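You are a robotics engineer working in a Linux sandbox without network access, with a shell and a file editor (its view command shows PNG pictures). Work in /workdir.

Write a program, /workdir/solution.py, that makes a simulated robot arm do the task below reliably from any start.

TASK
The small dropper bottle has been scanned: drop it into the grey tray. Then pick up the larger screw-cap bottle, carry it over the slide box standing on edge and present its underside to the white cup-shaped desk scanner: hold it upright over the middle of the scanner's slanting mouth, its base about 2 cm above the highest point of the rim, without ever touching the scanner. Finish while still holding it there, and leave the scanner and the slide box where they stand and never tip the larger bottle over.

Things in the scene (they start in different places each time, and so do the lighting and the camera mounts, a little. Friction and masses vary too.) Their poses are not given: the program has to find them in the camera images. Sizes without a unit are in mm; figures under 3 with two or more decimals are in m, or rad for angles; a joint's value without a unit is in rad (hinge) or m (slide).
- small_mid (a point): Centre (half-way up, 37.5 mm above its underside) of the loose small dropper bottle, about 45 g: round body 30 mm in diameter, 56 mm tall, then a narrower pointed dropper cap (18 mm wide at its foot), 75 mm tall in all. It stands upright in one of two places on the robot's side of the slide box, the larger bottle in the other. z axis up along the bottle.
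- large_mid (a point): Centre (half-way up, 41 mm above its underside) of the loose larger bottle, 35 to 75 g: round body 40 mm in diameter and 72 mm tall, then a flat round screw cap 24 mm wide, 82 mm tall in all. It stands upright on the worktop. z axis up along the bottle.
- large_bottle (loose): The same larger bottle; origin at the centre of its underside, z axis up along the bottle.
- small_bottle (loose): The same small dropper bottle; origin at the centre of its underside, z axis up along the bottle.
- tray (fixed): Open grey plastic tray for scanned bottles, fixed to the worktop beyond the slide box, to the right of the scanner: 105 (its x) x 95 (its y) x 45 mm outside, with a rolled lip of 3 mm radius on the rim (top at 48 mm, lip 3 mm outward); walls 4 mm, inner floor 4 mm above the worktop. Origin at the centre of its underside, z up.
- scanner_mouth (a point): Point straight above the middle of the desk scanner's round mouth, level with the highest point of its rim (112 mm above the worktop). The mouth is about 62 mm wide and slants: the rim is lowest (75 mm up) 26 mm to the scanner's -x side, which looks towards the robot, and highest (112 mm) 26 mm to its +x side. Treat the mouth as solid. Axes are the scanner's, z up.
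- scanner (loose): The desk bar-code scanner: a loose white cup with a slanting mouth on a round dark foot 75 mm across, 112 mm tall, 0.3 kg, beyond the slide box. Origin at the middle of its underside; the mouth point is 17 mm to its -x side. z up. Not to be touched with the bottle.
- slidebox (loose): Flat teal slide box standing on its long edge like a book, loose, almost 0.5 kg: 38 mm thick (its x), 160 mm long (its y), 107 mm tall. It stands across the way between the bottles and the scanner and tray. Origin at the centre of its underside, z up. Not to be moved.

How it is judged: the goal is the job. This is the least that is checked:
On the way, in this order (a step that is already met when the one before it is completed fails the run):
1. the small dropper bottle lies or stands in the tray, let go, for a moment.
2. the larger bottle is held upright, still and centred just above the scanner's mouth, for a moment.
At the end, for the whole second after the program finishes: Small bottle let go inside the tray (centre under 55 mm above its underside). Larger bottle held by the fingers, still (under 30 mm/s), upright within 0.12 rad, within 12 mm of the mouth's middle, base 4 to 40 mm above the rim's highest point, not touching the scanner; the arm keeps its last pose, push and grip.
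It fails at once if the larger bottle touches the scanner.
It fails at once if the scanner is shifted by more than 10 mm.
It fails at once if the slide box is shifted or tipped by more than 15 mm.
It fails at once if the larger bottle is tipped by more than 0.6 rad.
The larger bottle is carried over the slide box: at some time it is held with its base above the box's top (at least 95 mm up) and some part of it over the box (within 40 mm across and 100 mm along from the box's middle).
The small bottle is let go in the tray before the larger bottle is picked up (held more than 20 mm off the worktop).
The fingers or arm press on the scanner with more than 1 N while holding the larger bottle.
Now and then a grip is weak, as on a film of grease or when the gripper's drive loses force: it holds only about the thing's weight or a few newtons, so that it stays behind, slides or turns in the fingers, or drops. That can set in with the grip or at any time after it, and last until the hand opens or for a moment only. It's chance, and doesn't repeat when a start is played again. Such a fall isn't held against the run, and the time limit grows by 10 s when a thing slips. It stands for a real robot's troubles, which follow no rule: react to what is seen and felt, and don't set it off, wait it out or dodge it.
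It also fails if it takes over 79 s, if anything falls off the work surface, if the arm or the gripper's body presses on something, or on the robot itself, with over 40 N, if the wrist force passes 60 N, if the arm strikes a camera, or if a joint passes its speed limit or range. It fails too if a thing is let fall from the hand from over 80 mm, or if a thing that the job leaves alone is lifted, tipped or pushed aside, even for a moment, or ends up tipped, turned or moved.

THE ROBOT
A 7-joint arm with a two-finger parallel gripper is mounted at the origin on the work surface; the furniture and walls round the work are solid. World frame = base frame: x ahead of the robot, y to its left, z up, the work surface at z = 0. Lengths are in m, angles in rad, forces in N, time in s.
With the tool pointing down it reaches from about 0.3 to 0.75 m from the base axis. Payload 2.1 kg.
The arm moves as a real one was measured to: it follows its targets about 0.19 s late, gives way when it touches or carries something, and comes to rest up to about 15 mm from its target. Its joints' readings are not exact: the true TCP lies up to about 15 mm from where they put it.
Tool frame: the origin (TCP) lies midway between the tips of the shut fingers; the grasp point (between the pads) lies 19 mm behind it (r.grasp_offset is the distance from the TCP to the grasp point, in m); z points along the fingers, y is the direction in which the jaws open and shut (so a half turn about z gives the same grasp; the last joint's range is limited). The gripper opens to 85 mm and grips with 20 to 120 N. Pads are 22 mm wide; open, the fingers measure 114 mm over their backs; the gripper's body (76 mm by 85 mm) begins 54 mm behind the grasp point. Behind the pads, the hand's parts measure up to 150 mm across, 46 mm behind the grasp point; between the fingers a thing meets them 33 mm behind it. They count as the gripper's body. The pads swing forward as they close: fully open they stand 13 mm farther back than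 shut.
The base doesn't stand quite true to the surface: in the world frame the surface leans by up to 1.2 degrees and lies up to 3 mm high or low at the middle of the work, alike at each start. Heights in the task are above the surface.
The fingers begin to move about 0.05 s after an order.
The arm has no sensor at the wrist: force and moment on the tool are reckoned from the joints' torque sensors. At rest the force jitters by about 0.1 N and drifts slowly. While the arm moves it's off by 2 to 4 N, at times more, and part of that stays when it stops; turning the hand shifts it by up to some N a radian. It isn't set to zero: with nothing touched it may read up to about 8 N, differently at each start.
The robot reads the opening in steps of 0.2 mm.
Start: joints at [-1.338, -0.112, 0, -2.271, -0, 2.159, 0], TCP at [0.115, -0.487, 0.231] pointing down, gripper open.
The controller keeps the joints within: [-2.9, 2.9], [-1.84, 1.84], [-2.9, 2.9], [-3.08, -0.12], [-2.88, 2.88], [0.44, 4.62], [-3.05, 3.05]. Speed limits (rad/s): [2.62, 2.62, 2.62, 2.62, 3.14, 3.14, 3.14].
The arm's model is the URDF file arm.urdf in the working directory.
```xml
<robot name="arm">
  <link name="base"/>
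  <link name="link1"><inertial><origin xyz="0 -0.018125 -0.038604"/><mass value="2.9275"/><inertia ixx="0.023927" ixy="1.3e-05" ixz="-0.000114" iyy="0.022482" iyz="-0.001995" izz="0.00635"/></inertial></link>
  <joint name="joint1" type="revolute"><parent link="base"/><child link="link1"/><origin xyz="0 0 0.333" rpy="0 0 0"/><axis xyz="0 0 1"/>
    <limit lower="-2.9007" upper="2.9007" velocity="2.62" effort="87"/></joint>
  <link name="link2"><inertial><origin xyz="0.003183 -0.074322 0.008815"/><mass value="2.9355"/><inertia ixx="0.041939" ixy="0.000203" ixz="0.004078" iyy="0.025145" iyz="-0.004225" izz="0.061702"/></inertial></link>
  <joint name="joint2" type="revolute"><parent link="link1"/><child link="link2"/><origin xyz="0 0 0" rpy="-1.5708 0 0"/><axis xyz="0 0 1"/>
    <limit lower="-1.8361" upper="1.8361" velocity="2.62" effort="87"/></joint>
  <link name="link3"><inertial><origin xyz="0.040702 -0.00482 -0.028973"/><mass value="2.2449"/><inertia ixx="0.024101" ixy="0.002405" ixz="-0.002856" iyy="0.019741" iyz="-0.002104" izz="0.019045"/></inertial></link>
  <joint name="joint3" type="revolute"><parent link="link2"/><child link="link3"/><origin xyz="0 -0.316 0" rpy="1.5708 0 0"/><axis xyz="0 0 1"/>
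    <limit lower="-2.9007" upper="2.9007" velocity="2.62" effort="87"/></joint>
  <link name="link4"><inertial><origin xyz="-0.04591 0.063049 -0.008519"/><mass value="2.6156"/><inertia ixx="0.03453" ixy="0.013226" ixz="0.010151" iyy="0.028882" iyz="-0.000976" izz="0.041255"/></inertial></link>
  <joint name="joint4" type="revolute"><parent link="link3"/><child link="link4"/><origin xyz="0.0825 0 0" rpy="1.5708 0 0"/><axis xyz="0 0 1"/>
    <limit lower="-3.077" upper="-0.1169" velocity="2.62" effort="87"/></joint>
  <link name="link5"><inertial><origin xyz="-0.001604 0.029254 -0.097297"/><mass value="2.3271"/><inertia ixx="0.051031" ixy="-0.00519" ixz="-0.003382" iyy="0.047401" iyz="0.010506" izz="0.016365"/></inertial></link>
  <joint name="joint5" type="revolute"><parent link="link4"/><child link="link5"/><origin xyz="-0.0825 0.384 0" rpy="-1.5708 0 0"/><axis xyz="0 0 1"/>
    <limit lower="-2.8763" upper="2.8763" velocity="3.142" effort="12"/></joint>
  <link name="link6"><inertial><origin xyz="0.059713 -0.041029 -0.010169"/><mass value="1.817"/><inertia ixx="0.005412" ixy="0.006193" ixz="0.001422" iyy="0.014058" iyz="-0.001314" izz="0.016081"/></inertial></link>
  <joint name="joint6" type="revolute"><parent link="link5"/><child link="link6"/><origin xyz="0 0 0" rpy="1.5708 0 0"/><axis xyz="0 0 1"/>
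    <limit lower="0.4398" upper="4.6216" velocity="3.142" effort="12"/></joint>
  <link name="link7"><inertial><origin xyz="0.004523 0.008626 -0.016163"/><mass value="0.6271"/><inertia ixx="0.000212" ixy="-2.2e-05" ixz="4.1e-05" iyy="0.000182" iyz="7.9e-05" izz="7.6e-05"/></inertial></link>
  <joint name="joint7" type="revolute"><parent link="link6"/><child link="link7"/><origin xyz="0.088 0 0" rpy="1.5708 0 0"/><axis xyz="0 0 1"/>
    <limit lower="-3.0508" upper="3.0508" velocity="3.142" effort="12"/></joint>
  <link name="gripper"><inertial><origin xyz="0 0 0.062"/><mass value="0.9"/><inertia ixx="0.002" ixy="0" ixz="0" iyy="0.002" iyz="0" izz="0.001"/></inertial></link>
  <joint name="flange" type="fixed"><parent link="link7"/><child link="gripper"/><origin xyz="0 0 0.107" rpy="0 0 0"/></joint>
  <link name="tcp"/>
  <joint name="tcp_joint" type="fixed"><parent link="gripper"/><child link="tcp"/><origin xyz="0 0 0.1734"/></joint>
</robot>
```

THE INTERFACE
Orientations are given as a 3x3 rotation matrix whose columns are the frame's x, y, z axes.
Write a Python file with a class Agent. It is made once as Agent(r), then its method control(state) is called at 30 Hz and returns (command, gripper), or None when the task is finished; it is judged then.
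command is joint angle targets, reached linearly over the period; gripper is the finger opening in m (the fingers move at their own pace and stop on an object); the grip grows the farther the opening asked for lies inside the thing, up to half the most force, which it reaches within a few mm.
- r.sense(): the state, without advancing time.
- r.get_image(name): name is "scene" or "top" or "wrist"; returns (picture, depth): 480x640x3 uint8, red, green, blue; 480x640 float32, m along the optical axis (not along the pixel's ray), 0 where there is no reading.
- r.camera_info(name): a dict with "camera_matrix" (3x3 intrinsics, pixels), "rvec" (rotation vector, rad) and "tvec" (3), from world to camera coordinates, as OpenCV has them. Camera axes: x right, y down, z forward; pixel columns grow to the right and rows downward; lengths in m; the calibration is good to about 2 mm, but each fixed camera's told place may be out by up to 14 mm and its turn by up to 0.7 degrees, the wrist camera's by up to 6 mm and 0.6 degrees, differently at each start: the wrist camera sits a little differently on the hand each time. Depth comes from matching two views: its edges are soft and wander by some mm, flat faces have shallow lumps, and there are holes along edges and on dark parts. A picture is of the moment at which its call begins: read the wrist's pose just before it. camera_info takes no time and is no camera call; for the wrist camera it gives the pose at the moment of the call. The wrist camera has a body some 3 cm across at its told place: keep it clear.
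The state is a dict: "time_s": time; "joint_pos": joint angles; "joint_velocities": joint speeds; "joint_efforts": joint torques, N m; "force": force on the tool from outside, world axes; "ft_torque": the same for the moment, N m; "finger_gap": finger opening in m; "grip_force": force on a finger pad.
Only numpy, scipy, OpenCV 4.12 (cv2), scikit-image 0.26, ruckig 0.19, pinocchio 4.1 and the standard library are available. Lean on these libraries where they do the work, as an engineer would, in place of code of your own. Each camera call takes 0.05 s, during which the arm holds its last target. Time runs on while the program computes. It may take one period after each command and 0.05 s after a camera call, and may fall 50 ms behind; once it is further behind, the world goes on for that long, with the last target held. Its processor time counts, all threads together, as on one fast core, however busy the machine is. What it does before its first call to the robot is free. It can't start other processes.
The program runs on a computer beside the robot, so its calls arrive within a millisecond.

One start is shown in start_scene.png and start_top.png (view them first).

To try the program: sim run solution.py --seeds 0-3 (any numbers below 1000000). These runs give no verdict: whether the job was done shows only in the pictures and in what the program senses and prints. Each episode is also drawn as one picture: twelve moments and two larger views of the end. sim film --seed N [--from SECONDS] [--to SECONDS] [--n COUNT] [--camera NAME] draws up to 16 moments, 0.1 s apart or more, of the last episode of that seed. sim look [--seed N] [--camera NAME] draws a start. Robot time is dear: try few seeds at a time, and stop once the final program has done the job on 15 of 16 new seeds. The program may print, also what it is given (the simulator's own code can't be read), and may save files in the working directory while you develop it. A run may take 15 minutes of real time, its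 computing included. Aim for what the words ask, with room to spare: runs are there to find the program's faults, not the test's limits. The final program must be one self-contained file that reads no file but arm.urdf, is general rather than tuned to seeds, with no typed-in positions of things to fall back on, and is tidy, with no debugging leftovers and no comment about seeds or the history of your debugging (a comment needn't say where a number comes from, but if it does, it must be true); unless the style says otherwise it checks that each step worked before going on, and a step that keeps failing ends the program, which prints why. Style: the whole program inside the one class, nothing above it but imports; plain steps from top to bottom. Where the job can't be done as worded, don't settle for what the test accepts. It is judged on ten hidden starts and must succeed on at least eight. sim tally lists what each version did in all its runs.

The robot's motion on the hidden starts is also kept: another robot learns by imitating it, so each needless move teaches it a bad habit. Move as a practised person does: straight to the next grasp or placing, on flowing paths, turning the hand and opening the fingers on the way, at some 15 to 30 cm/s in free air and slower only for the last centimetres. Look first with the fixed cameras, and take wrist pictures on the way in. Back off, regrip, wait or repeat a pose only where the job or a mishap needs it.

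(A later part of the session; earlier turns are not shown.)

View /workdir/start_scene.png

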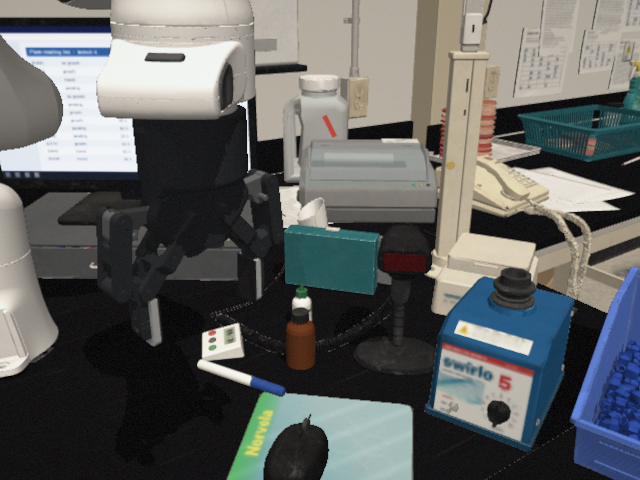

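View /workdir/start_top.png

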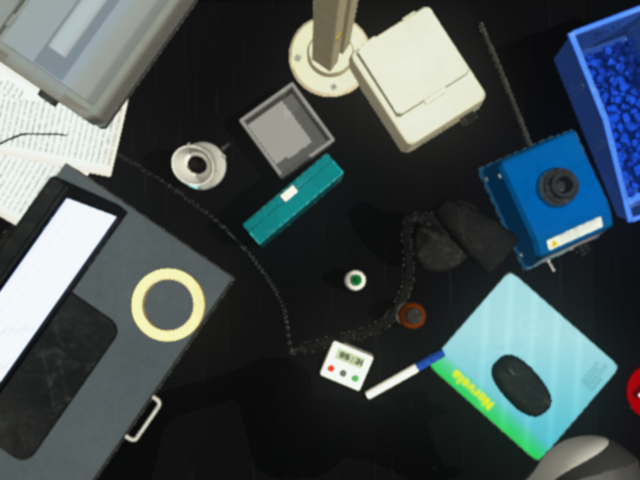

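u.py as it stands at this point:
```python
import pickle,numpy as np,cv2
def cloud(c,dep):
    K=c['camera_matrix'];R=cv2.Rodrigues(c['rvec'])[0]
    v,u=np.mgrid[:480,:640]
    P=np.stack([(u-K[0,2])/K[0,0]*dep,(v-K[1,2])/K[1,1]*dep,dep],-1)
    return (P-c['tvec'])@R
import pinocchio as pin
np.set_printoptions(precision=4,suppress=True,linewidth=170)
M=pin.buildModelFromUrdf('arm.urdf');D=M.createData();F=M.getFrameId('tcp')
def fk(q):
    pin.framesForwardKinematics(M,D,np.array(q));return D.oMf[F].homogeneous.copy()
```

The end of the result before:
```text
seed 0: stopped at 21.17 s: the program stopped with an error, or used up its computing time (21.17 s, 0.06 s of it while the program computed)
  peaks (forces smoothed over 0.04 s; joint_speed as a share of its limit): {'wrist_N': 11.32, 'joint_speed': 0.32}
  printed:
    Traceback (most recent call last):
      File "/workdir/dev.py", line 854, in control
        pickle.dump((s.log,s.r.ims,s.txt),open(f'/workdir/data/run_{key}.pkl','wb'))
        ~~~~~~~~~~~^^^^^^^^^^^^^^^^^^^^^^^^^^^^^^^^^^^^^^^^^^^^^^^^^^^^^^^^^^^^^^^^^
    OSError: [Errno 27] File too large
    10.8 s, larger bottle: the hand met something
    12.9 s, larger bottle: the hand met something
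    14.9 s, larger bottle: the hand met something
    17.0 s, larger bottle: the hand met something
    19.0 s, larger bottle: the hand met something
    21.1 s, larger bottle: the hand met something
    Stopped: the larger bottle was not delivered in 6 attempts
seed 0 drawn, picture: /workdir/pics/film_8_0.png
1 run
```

View /workdir/pics/film_8_0.png

```bash
cd /workdir; ls -la data; wc -l solution.py dev.py; cat > t.py <<'E'
import pickle,glob,io
f=open(glob.glob('data/run_*')[0],'rb')
u=pickle._Unpickler(f)
try:u.load()
except Exception as e:print(e)
for v in u.memo.values():
    if isinstance(v,list) and len(v)>200:log=v;break
from u import *
for st,c,o,g in log[:400:4]:
    X=fk(st['joint_pos']);p=X[:3,3]-.0187*X[:3,2]
    print('%.2f'%st['time_s'],p,g[:4],'%.3f %.4f %.1f'%(o,st['finger_gap'],st['grip_force']),st['force'].round(1))
E
python t.py
```

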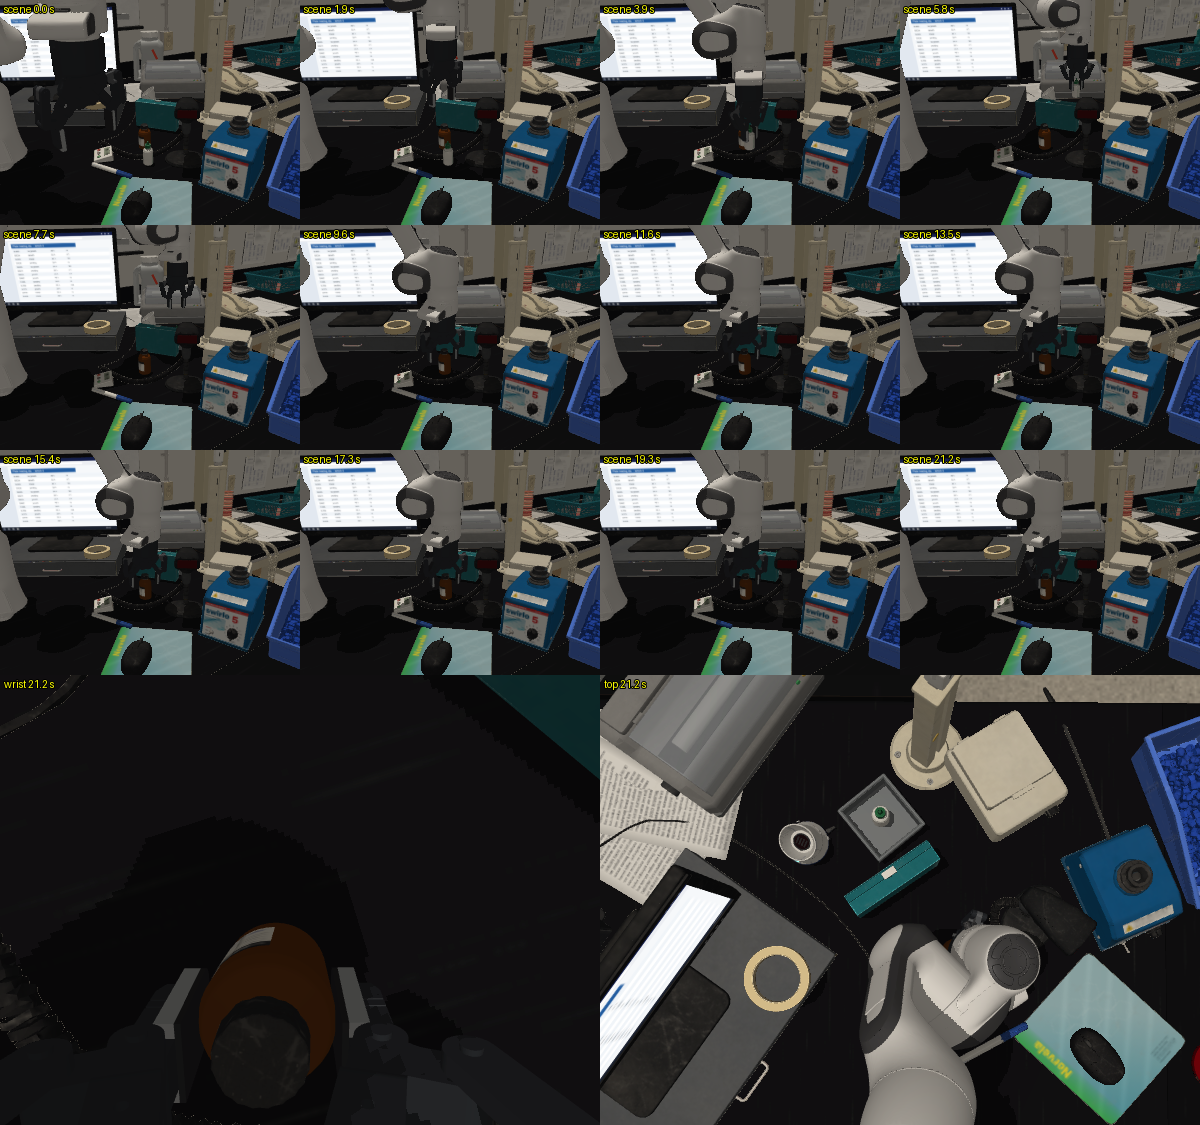

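```text
total 164488
drwxr-xr-x 2 agent agent     4096 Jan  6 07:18 .
drwxr-xr-x 4 agent agent     4096 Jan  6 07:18 ..
-rw-r--r-- 1 agent agent  6452896 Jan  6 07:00 cap0.pkl
-rw-r--r-- 1 agent agent  6452896 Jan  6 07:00 cap1.pkl
-rw-r--r-- 1 agent agent  6452896 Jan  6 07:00 cap2.pkl
-rw-r--r-- 1 agent agent  6452896 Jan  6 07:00 cap3.pkl
-rw-r--r-- 1 agent agent  6452896 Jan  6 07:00 cap4.pkl
-rw-r--r-- 1 agent agent  6452896 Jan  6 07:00 cap5.pkl
-rw-r--r-- 1 agent agent 62586139 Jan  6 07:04 ex.pkl
-rw-r--r-- 1 agent agent 67108864 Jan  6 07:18 run_066018e8.pkl
  834 solution.py
  872 dev.py
 1706 total

0.16 [ 0.1154 -0.4867  0.2505] [ 0.1154 -0.4867  0.2505 -1.3379] 0.085 0.0854 0.0 [ 2.4  2.8 -4.4]
0.29 [ 0.1154 -0.4867  0.2505] [ 0.1162 -0.486   0.2505 -1.3379] 0.085 0.0854 0.0 [ 2.6  2.4 -4.5]
0.42 [ 0.1156 -0.4866  0.2505] [ 0.1209 -0.4822  0.2505 -1.3379] 0.085 0.0854 0.0 [ 2.1  2.5 -4.5]
0.56 [ 0.1189 -0.4853  0.2499] [ 0.1317 -0.4734  0.2505 -1.3379] 0.085 0.0854 0.0 [ 1.1  1.9 -4.5]
0.69 [ 0.1272 -0.4809  0.2483] [ 0.1495 -0.4589  0.2505 -1.3379] 0.085 0.0854 0.0 [ 0.9  2.  -5.1]
0.82 [ 0.1412 -0.472   0.2475] [ 0.1737 -0.4392  0.2505 -1.3379] 0.085 0.0854 0.0 [ 1.3  2.9 -4.7]
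0.96 [ 0.1617 -0.4569  0.2479] [ 0.2027 -0.4155  0.2505 -1.3379] 0.085 0.0854 0.0 [ 1.6  2.  -5.2]
1.09 [ 0.1885 -0.4355  0.2487] [ 0.2347 -0.3895  0.2505 -1.3379] 0.085 0.0854 0.0 [ 1.2  1.8 -5. ]
1.23 [ 0.2195 -0.4093  0.2496] [ 0.267  -0.3631  0.2505 -1.3379] 0.064 0.0854 0.0 [ 2.6  1.8 -5.2]
1.36 [ 0.2515 -0.3812  0.2504] [ 0.2973 -0.3385  0.2495 -1.3379] 0.064 0.0710 0.0 [ 0.9  2.3 -4.3]
1.49 [ 0.2818 -0.3534  0.2507] [ 0.3232 -0.3174  0.2416 -1.3379] 0.064 0.0640 0.0 [ 2.1  3.  -5.4]
1.62 [ 0.3079 -0.3275  0.2467] [ 0.3431 -0.3012  0.2232 -1.3379] 0.064 0.0640 0.0 [ 2.9  3.6 -4.4]
1.81 [ 0.3343 -0.2981  0.2268] [ 0.3588 -0.2888  0.1823 -1.3379] 0.064 0.0640 0.0 [ 3.   3.4 -4.8]
1.94 [ 0.3471 -0.2861  0.2033] [ 0.3602 -0.2905  0.147  -1.3379] 0.064 0.0640 0.0 [ 3.4  4.4 -4.4]
2.12 [ 0.354  -0.2829  0.1578] [ 0.3572 -0.2966  0.1001 -1.3379] 0.064 0.0640 0.0 [ 1.6  4.5 -7.1]
2.31 [ 0.3496 -0.2928  0.1113] [ 0.3584 -0.2967  0.0662 -1.3379] 0.064 0.0640 0.0 [ 0.1  4.4 -5.6]
2.44 [ 0.3528 -0.2978  0.0858] [ 0.3593 -0.2962  0.0538 -1.3379] 0.064 0.0640 0.0 [ 1.2  3.1 -6. ]
2.58 [ 0.3565 -0.2961  0.0665] [ 0.36   -0.295   0.0502 -1.3379] 0.064 0.0640 0.0 [ 2.3  2.4 -5.5]
2.71 [ 0.3604 -0.2928  0.055 ] [ 0.3605 -0.2942  0.0501 -1.3379] 0.064 0.0640 0.0 [ 2.5  2.9 -6.4]
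2.84 [ 0.3607 -0.2921  0.0499] [ 0.3605 -0.2942  0.0501 -1.3379] 0.010 0.0626 0.0 [ 2.4  2.5 -5.8]
2.98 [ 0.3589 -0.2931  0.0481] [ 0.3605 -0.2942  0.0501 -1.3379] 0.010 0.0434 0.0 [ 2.7  3.  -5.8]
3.11 [ 0.3609 -0.2951  0.0498] [ 0.3605 -0.2942  0.0501 -1.3379] 0.010 0.0284 59.1 [ 3.8  3.5 -6.7]
3.24 [ 0.3621 -0.2961  0.0508] [ 0.3605 -0.2942  0.0504 -1.3379] 0.010 0.0284 59.1 [ 3.2  2.7 -6.3]
3.38 [ 0.3602 -0.2947  0.0499] [ 0.3605 -0.2942  0.0565 -1.3379] 0.010 0.0284 59.1 [ 2.8  2.3 -6.4]
3.51 [ 0.3597 -0.2941  0.0498] [ 0.3605 -0.2942  0.074  -1.3379] 0.010 0.0284 59.1 [ 2.6  2.8 -6.4]
3.64 [ 0.3585 -0.293   0.0539] [ 0.3605 -0.2942  0.1016 -1.3379] 0.010 0.0284 59.1 [ 2.3  2.2 -8.7]
3.83 [ 0.3601 -0.2946  0.0804] [ 0.3617 -0.2933  0.1454 -1.3402] 0.010 0.0284 59.1 [ 1.5  2.8 -8.7]
3.96 [ 0.366  -0.2994  0.1171] [ 0.3672 -0.2891  0.1719 -1.3508] 0.010 0.0284 59.1 [ 0.7  3.  -6.3]
4.09 [ 0.3691 -0.2996  0.1547] [ 0.379  -0.2802  0.1878 -1.3736] 0.010 0.0284 59.1 [ 1.4  4.3 -6.1]
4.28 [ 0.3761 -0.2885  0.191 ] [ 0.4063 -0.2594  0.1927 -1.4266] 0.010 0.0284 59.2 [ 2.8  2.7 -5.6]
4.41 [ 0.3879 -0.2716  0.1992] [ 0.4334 -0.2388  0.1927 -1.4791] 0.010 0.0284 59.2 [ 0.4  1.8 -7.2]
4.54 [ 0.4064 -0.2483  0.196 ] [ 0.4649 -0.2149  0.1927 -1.54  ] 0.010 0.0284 59.2 [ 1.2  2.2 -5.2]
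4.67 [ 0.4338 -0.2236  0.1937] [ 0.4984 -0.1893  0.1927 -1.605 ] 0.010 0.0284 59.2 [ 0.9  3.3 -6.4]
4.81 [ 0.4658 -0.1978  0.1935] [ 0.5318 -0.164   0.1927 -1.6697] 0.010 0.0284 59.2 [ 1.9  2.2 -6.1]
4.94 [ 0.4988 -0.172   0.1938] [ 0.5627 -0.1405  0.1927 -1.7295] 0.010 0.0284 59.2 [ 2.4  3.3 -7.1]
5.08 [ 0.5303 -0.1475  0.1935] [ 0.5889 -0.1206  0.1927 -1.7803] 0.010 0.0284 59.2 [ 4.   0.7 -5.1]
5.21 [ 0.5589 -0.1261  0.1921] [ 0.609  -0.1053  0.1926 -1.8192] 0.010 0.0284 59.2 [ 2.9  0.8 -4.8]
5.39 [ 0.5911 -0.1037  0.1889] [ 0.6254 -0.0928  0.1834 -1.8511] 0.010 0.0284 59.2 [ 5.8  2.5 -5.4]
5.53 [ 0.6076 -0.0937  0.1842] [ 0.6293 -0.0888  0.1636 -1.86  ] 0.010 0.0284 59.2 [ 5.9  0.4 -5.4]
5.71 [ 0.6227 -0.0884  0.1675] [ 0.6289 -0.0876  0.1245 -1.8615] 0.010 0.0284 59.2 [ 6.8  0.4 -4.5]
5.84 [ 0.6239 -0.0886  0.1408] [ 0.6288 -0.0878  0.0968 -1.8615] 0.010 0.0284 59.2 [ 6.6  2.2 -4.6]
6.03 [ 0.6208 -0.0897  0.0919] [ 0.6288 -0.0885  0.0745 -1.8615] 0.010 0.0284 59.2 [ 5.   2.3 -6.5]
6.16 [ 0.6197 -0.089   0.065 ] [ 0.629  -0.0881  0.0711 -1.8615] 0.010 0.0284 59.2 [ 5.5  2.7 -7.8]
6.29 [ 0.622  -0.089   0.0571] [ 0.6295 -0.0865  0.071  -1.8615] 0.010 0.0284 59.9 [ 5.7  1.5 -7.5]
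6.42 [ 0.6281 -0.0884  0.0635] [ 0.6298 -0.0855  0.0709 -1.8615] 0.010 0.0284 59.9 [ 5.7  1.2 -6.2]
6.56 [ 0.6305 -0.0854  0.0679] [ 0.6298 -0.0855  0.0709 -1.8615] 0.046 0.0298 4.8 [ 5.3  1.3 -6.1]
6.69 [ 0.6311 -0.0849  0.0692] [ 0.6298 -0.0855  0.071  -1.8615] 0.046 0.0458 0.0 [ 5.4  1.9 -5.6]
6.83 [ 0.631  -0.0859  0.0693] [ 0.6298 -0.0855  0.0756 -1.8615] 0.046 0.0460 0.0 [ 5.2  2.2 -5.8]
6.96 [ 0.6311 -0.0864  0.0699] [ 0.6298 -0.0855  0.0917 -1.8615] 0.046 0.0460 0.0 [ 5.   2.5 -6.1]
7.09 [ 0.6301 -0.0864  0.0749] [ 0.6298 -0.0855  0.117  -1.8615] 0.046 0.0460 0.0 [ 4.5  2.5 -7.4]
7.28 [ 0.6313 -0.0867  0.1025] [ 0.6298 -0.0855  0.1519 -1.8615] 0.046 0.0460 0.0 [ 6.2  2.1 -8.4]
7.41 [ 0.6351 -0.0868  0.1369] [ 0.6277 -0.0866  0.1667 -1.8615] 0.046 0.0460 0.0 [ 6.2  0.7 -6.2]
7.54 [ 0.633  -0.087   0.1659] [ 0.619  -0.0913  0.1704 -1.8615] 0.046 0.0460 0.0 [ 7.5  2.6 -4.4]
7.67 [ 0.6242 -0.089   0.176 ] [ 0.6017 -0.1006  0.1704 -1.8615] 0.046 0.0460 0.0 [ 7.9  3.5 -5.2]
7.81 [ 0.6139 -0.0962  0.1734] [ 0.5761 -0.1143  0.1704 -1.8615] 0.046 0.0460 0.0 [ 8.4  3.4 -5.5]
7.94 [ 0.5967 -0.1082  0.1665] [ 0.5444 -0.1314  0.1704 -1.8615] 0.046 0.0460 0.0 [ 7.6  2.2 -6.2]
8.07 [ 0.5717 -0.1243  0.1622] [ 0.5099 -0.1499  0.1704 -1.8615] 0.074 0.0518 0.0 [ 8.1  3.2 -5.4]
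8.21 [ 0.5401 -0.1433  0.162 ] [ 0.4762 -0.168   0.1704 -1.8615] 0.074 0.0710 0.0 [ 5.9  1.3 -3.9]
8.34 [ 0.5044 -0.1629  0.1637] [ 0.447  -0.1837  0.1704 -1.8615] 0.074 0.0740 0.0 [ 5.5  0.5 -2.8]
8.53 [ 0.4571 -0.1855  0.1659] [ 0.4191 -0.1988  0.169  -1.8615] 0.074 0.0740 0.0 [ 6.1  1.1 -4.5]
8.66 [ 0.4299 -0.196   0.1661] [ 0.4087 -0.2051  0.1584 -1.8615] 0.074 0.0740 0.0 [ 4.5  0.7 -4.3]
8.84 [ 0.4101 -0.2046  0.1622] [ 0.4048 -0.2092  0.126  -1.8615] 0.074 0.0740 0.0 [ 6.   1.5 -1.5]
8.97 [ 0.4004 -0.2047  0.1446] [ 0.4043 -0.2094  0.0973 -1.8615] 0.074 0.0740 0.0 [ 5.2 -0.3 -2.3]
9.16 [ 0.3966 -0.2012  0.1098] [ 0.4034 -0.2089  0.0675 -1.8615] 0.074 0.0740 0.0 [ 4.7  2.  -4.3]
9.29 [ 0.4001 -0.2028  0.0884] [ 0.4033 -0.2082  0.0597 -1.8615] 0.074 0.0740 0.0 [ 6.3  1.3 -2.6]
9.43 [ 0.3991 -0.2054  0.071 ] [ 0.4033 -0.2073  0.0591 -1.8615] 0.074 0.0740 0.0 [ 4.9  1.2 -4.8]
9.56 [ 0.3979 -0.2062  0.062 ] [ 0.4033 -0.2071  0.0591 -1.8615] 0.074 0.0740 0.0 [ 5.8  0.7 -4.8]
9.69 [ 0.3969 -0.2054  0.0585] [ 0.4033 -0.2071  0.0591 -1.8615] 0.074 0.0740 0.0 [ 5.5 -0.1 -4.2]
9.82 [ 0.3971 -0.2049  0.058 ] [ 0.4033 -0.2071  0.0591 -1.8615] 0.074 0.0740 0.0 [ 5.6 -0.5 -3.9]
9.96 [ 0.3976 -0.2046  0.0583] [ 0.4033 -0.2071  0.0591 -1.8615] 0.074 0.0740 0.0 [ 5.4 -0.9 -3.3]
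10.09 [ 0.398  -0.2046  0.0582] [ 0.4033 -0.2071  0.0591 -1.8615] 0.074 0.0740 0.0 [ 5.  -0.5 -3.3]
10.22 [ 0.3984 -0.2049  0.0579] [ 0.4033 -0.2071  0.0591 -1.8615] 0.074 0.0740 0.0 [ 5.2 -0.4 -3.6]
10.36 [ 0.3992 -0.2054  0.0575] [ 0.4033 -0.2071  0.0591 -1.8615] 0.074 0.0740 0.0 [ 5.2 -0.7 -3.3]
10.49 [ 0.4005 -0.2059  0.0576] [ 0.4033 -0.2071  0.0591 -1.8615] 0.074 0.0740 0.0 [ 5.   0.2 -3.9]
10.62 [ 0.4022 -0.2067  0.0587] [ 0.4033 -0.2071  0.0591 -1.8615] 0.010 0.0682 0.0 [ 5.   0.5 -3.6]
10.76 [ 0.4034 -0.2075  0.0595] [ 0.4033 -0.2071  0.0591 -1.8615] 0.010 0.0486 0.0 [ 5.2  0.3 -3.4]
10.89 [ 0.4037 -0.2078  0.0602] [ 0.4033 -0.2071  0.0591 -1.8615] 0.074 0.0400 2.5 [ 5.3  0.7 -3. ]
11.03 [ 0.4031 -0.2071  0.059 ] [ 0.4033 -0.2071  0.0591 -1.8615] 0.074 0.0592 0.0 [ 5.5  0.9 -3.6]
11.21 [ 0.4028 -0.2067  0.0581] [ 0.4033 -0.2071  0.0591 -1.8615] 0.074 0.0740 0.0 [ 5.2  0.6 -4.1]
11.34 [ 0.4029 -0.2071  0.0583] [ 0.4033 -0.2071  0.0591 -1.8615] 0.074 0.0740 0.0 [ 4.8  0.7 -4.4]
11.53 [ 0.403  -0.2071  0.0584] [ 0.4033 -0.2071  0.0591 -1.8615] 0.074 0.0740 0.0 [ 4.7  0.6 -4.2]
11.71 [ 0.403  -0.2071  0.0584] [ 0.4037 -0.2065  0.0591 -1.8615] 0.074 0.0740 0.0 [ 4.8  0.7 -4.1]
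11.89 [ 0.4037 -0.2059  0.0584] [ 0.4041 -0.2057  0.059  -1.8615] 0.074 0.0740 0.0 [ 5.6  0.3 -4.6]
12.03 [ 0.4045 -0.2045  0.0584] [ 0.4041 -0.2056  0.0589 -1.8615] 0.074 0.0740 0.0 [ 5.5  0.1 -5. ]
12.21 [ 0.4042 -0.2051  0.0584] [ 0.4041 -0.2056  0.0588 -1.8615] 0.074 0.0740 0.0 [ 5.5  0.6 -5. ]
12.34 [ 0.4039 -0.2057  0.0584] [ 0.4041 -0.2056  0.0588 -1.8615] 0.074 0.0740 0.0 [ 5.4  1.  -4.9]
12.47 [ 0.4039 -0.2057  0.0584] [ 0.4042 -0.2056  0.0588 -1.8615] 0.074 0.0740 0.0 [ 5.2  1.1 -4.7]
12.61 [ 0.4039 -0.2057  0.0584] [ 0.4042 -0.2056  0.0588 -1.8615] 0.010 0.0740 0.0 [ 5.5  1.1 -4.9]
12.74 [ 0.4039 -0.2057  0.0584] [ 0.4042 -0.2056  0.0588 -1.8615] 0.010 0.0586 0.0 [ 5.6  1.3 -4.7]
12.88 [ 0.404  -0.2058  0.0585] [ 0.4042 -0.2056  0.0588 -1.8615] 0.074 0.0388 55.0 [-4.   4.  27.2]
13.01 [ 0.405  -0.2063  0.0598] [ 0.4042 -0.2056  0.0588 -1.8615] 0.074 0.0494 0.0 [ 5.7  0.9 -4.7]
13.14 [ 0.405  -0.2063  0.0598] [ 0.4042 -0.2056  0.0588 -1.8615] 0.074 0.0688 0.0 [ 5.7  0.9 -4.8]
13.32 [ 0.405  -0.2063  0.0597] [ 0.4042 -0.2056  0.0588 -1.8615] 0.074 0.0740 0.0 [ 5.4  0.7 -4.9]
13.46 [ 0.405  -0.2062  0.0596] [ 0.4042 -0.2056  0.0588 -1.8615] 0.074 0.0740 0.0 [ 5.2  0.9 -4.8]
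13.69 [ 0.405  -0.2059  0.0594] [ 0.4044 -0.2058  0.0588 -1.8615] 0.074 0.0740 0.0 [ 5.4  0.8 -4.6]
13.82 [ 0.405  -0.2059  0.0594] [ 0.405  -0.2062  0.0588 -1.8615] 0.074 0.0740 0.0 [ 5.4  0.7 -4.7]
14.01 [ 0.405  -0.2058  0.0593] [ 0.4053 -0.2064  0.0588 -1.8615] 0.074 0.0740 0.0 [ 5.2  0.8 -4.7]
14.14 [ 0.4049 -0.2058  0.0592] [ 0.4053 -0.2064  0.0588 -1.8615] 0.074 0.0740 0.0 [ 5.3  0.8 -4.9]
14.32 [ 0.4048 -0.2058  0.0591] [ 0.4054 -0.2064  0.0588 -1.8615] 0.074 0.0740 0.0 [ 5.3  0.9 -4.7]
14.46 [ 0.4048 -0.2057  0.0591] [ 0.4054 -0.2064  0.0588 -1.8615] 0.074 0.0740 0.0 [ 5.3  0.6 -4.6]
```

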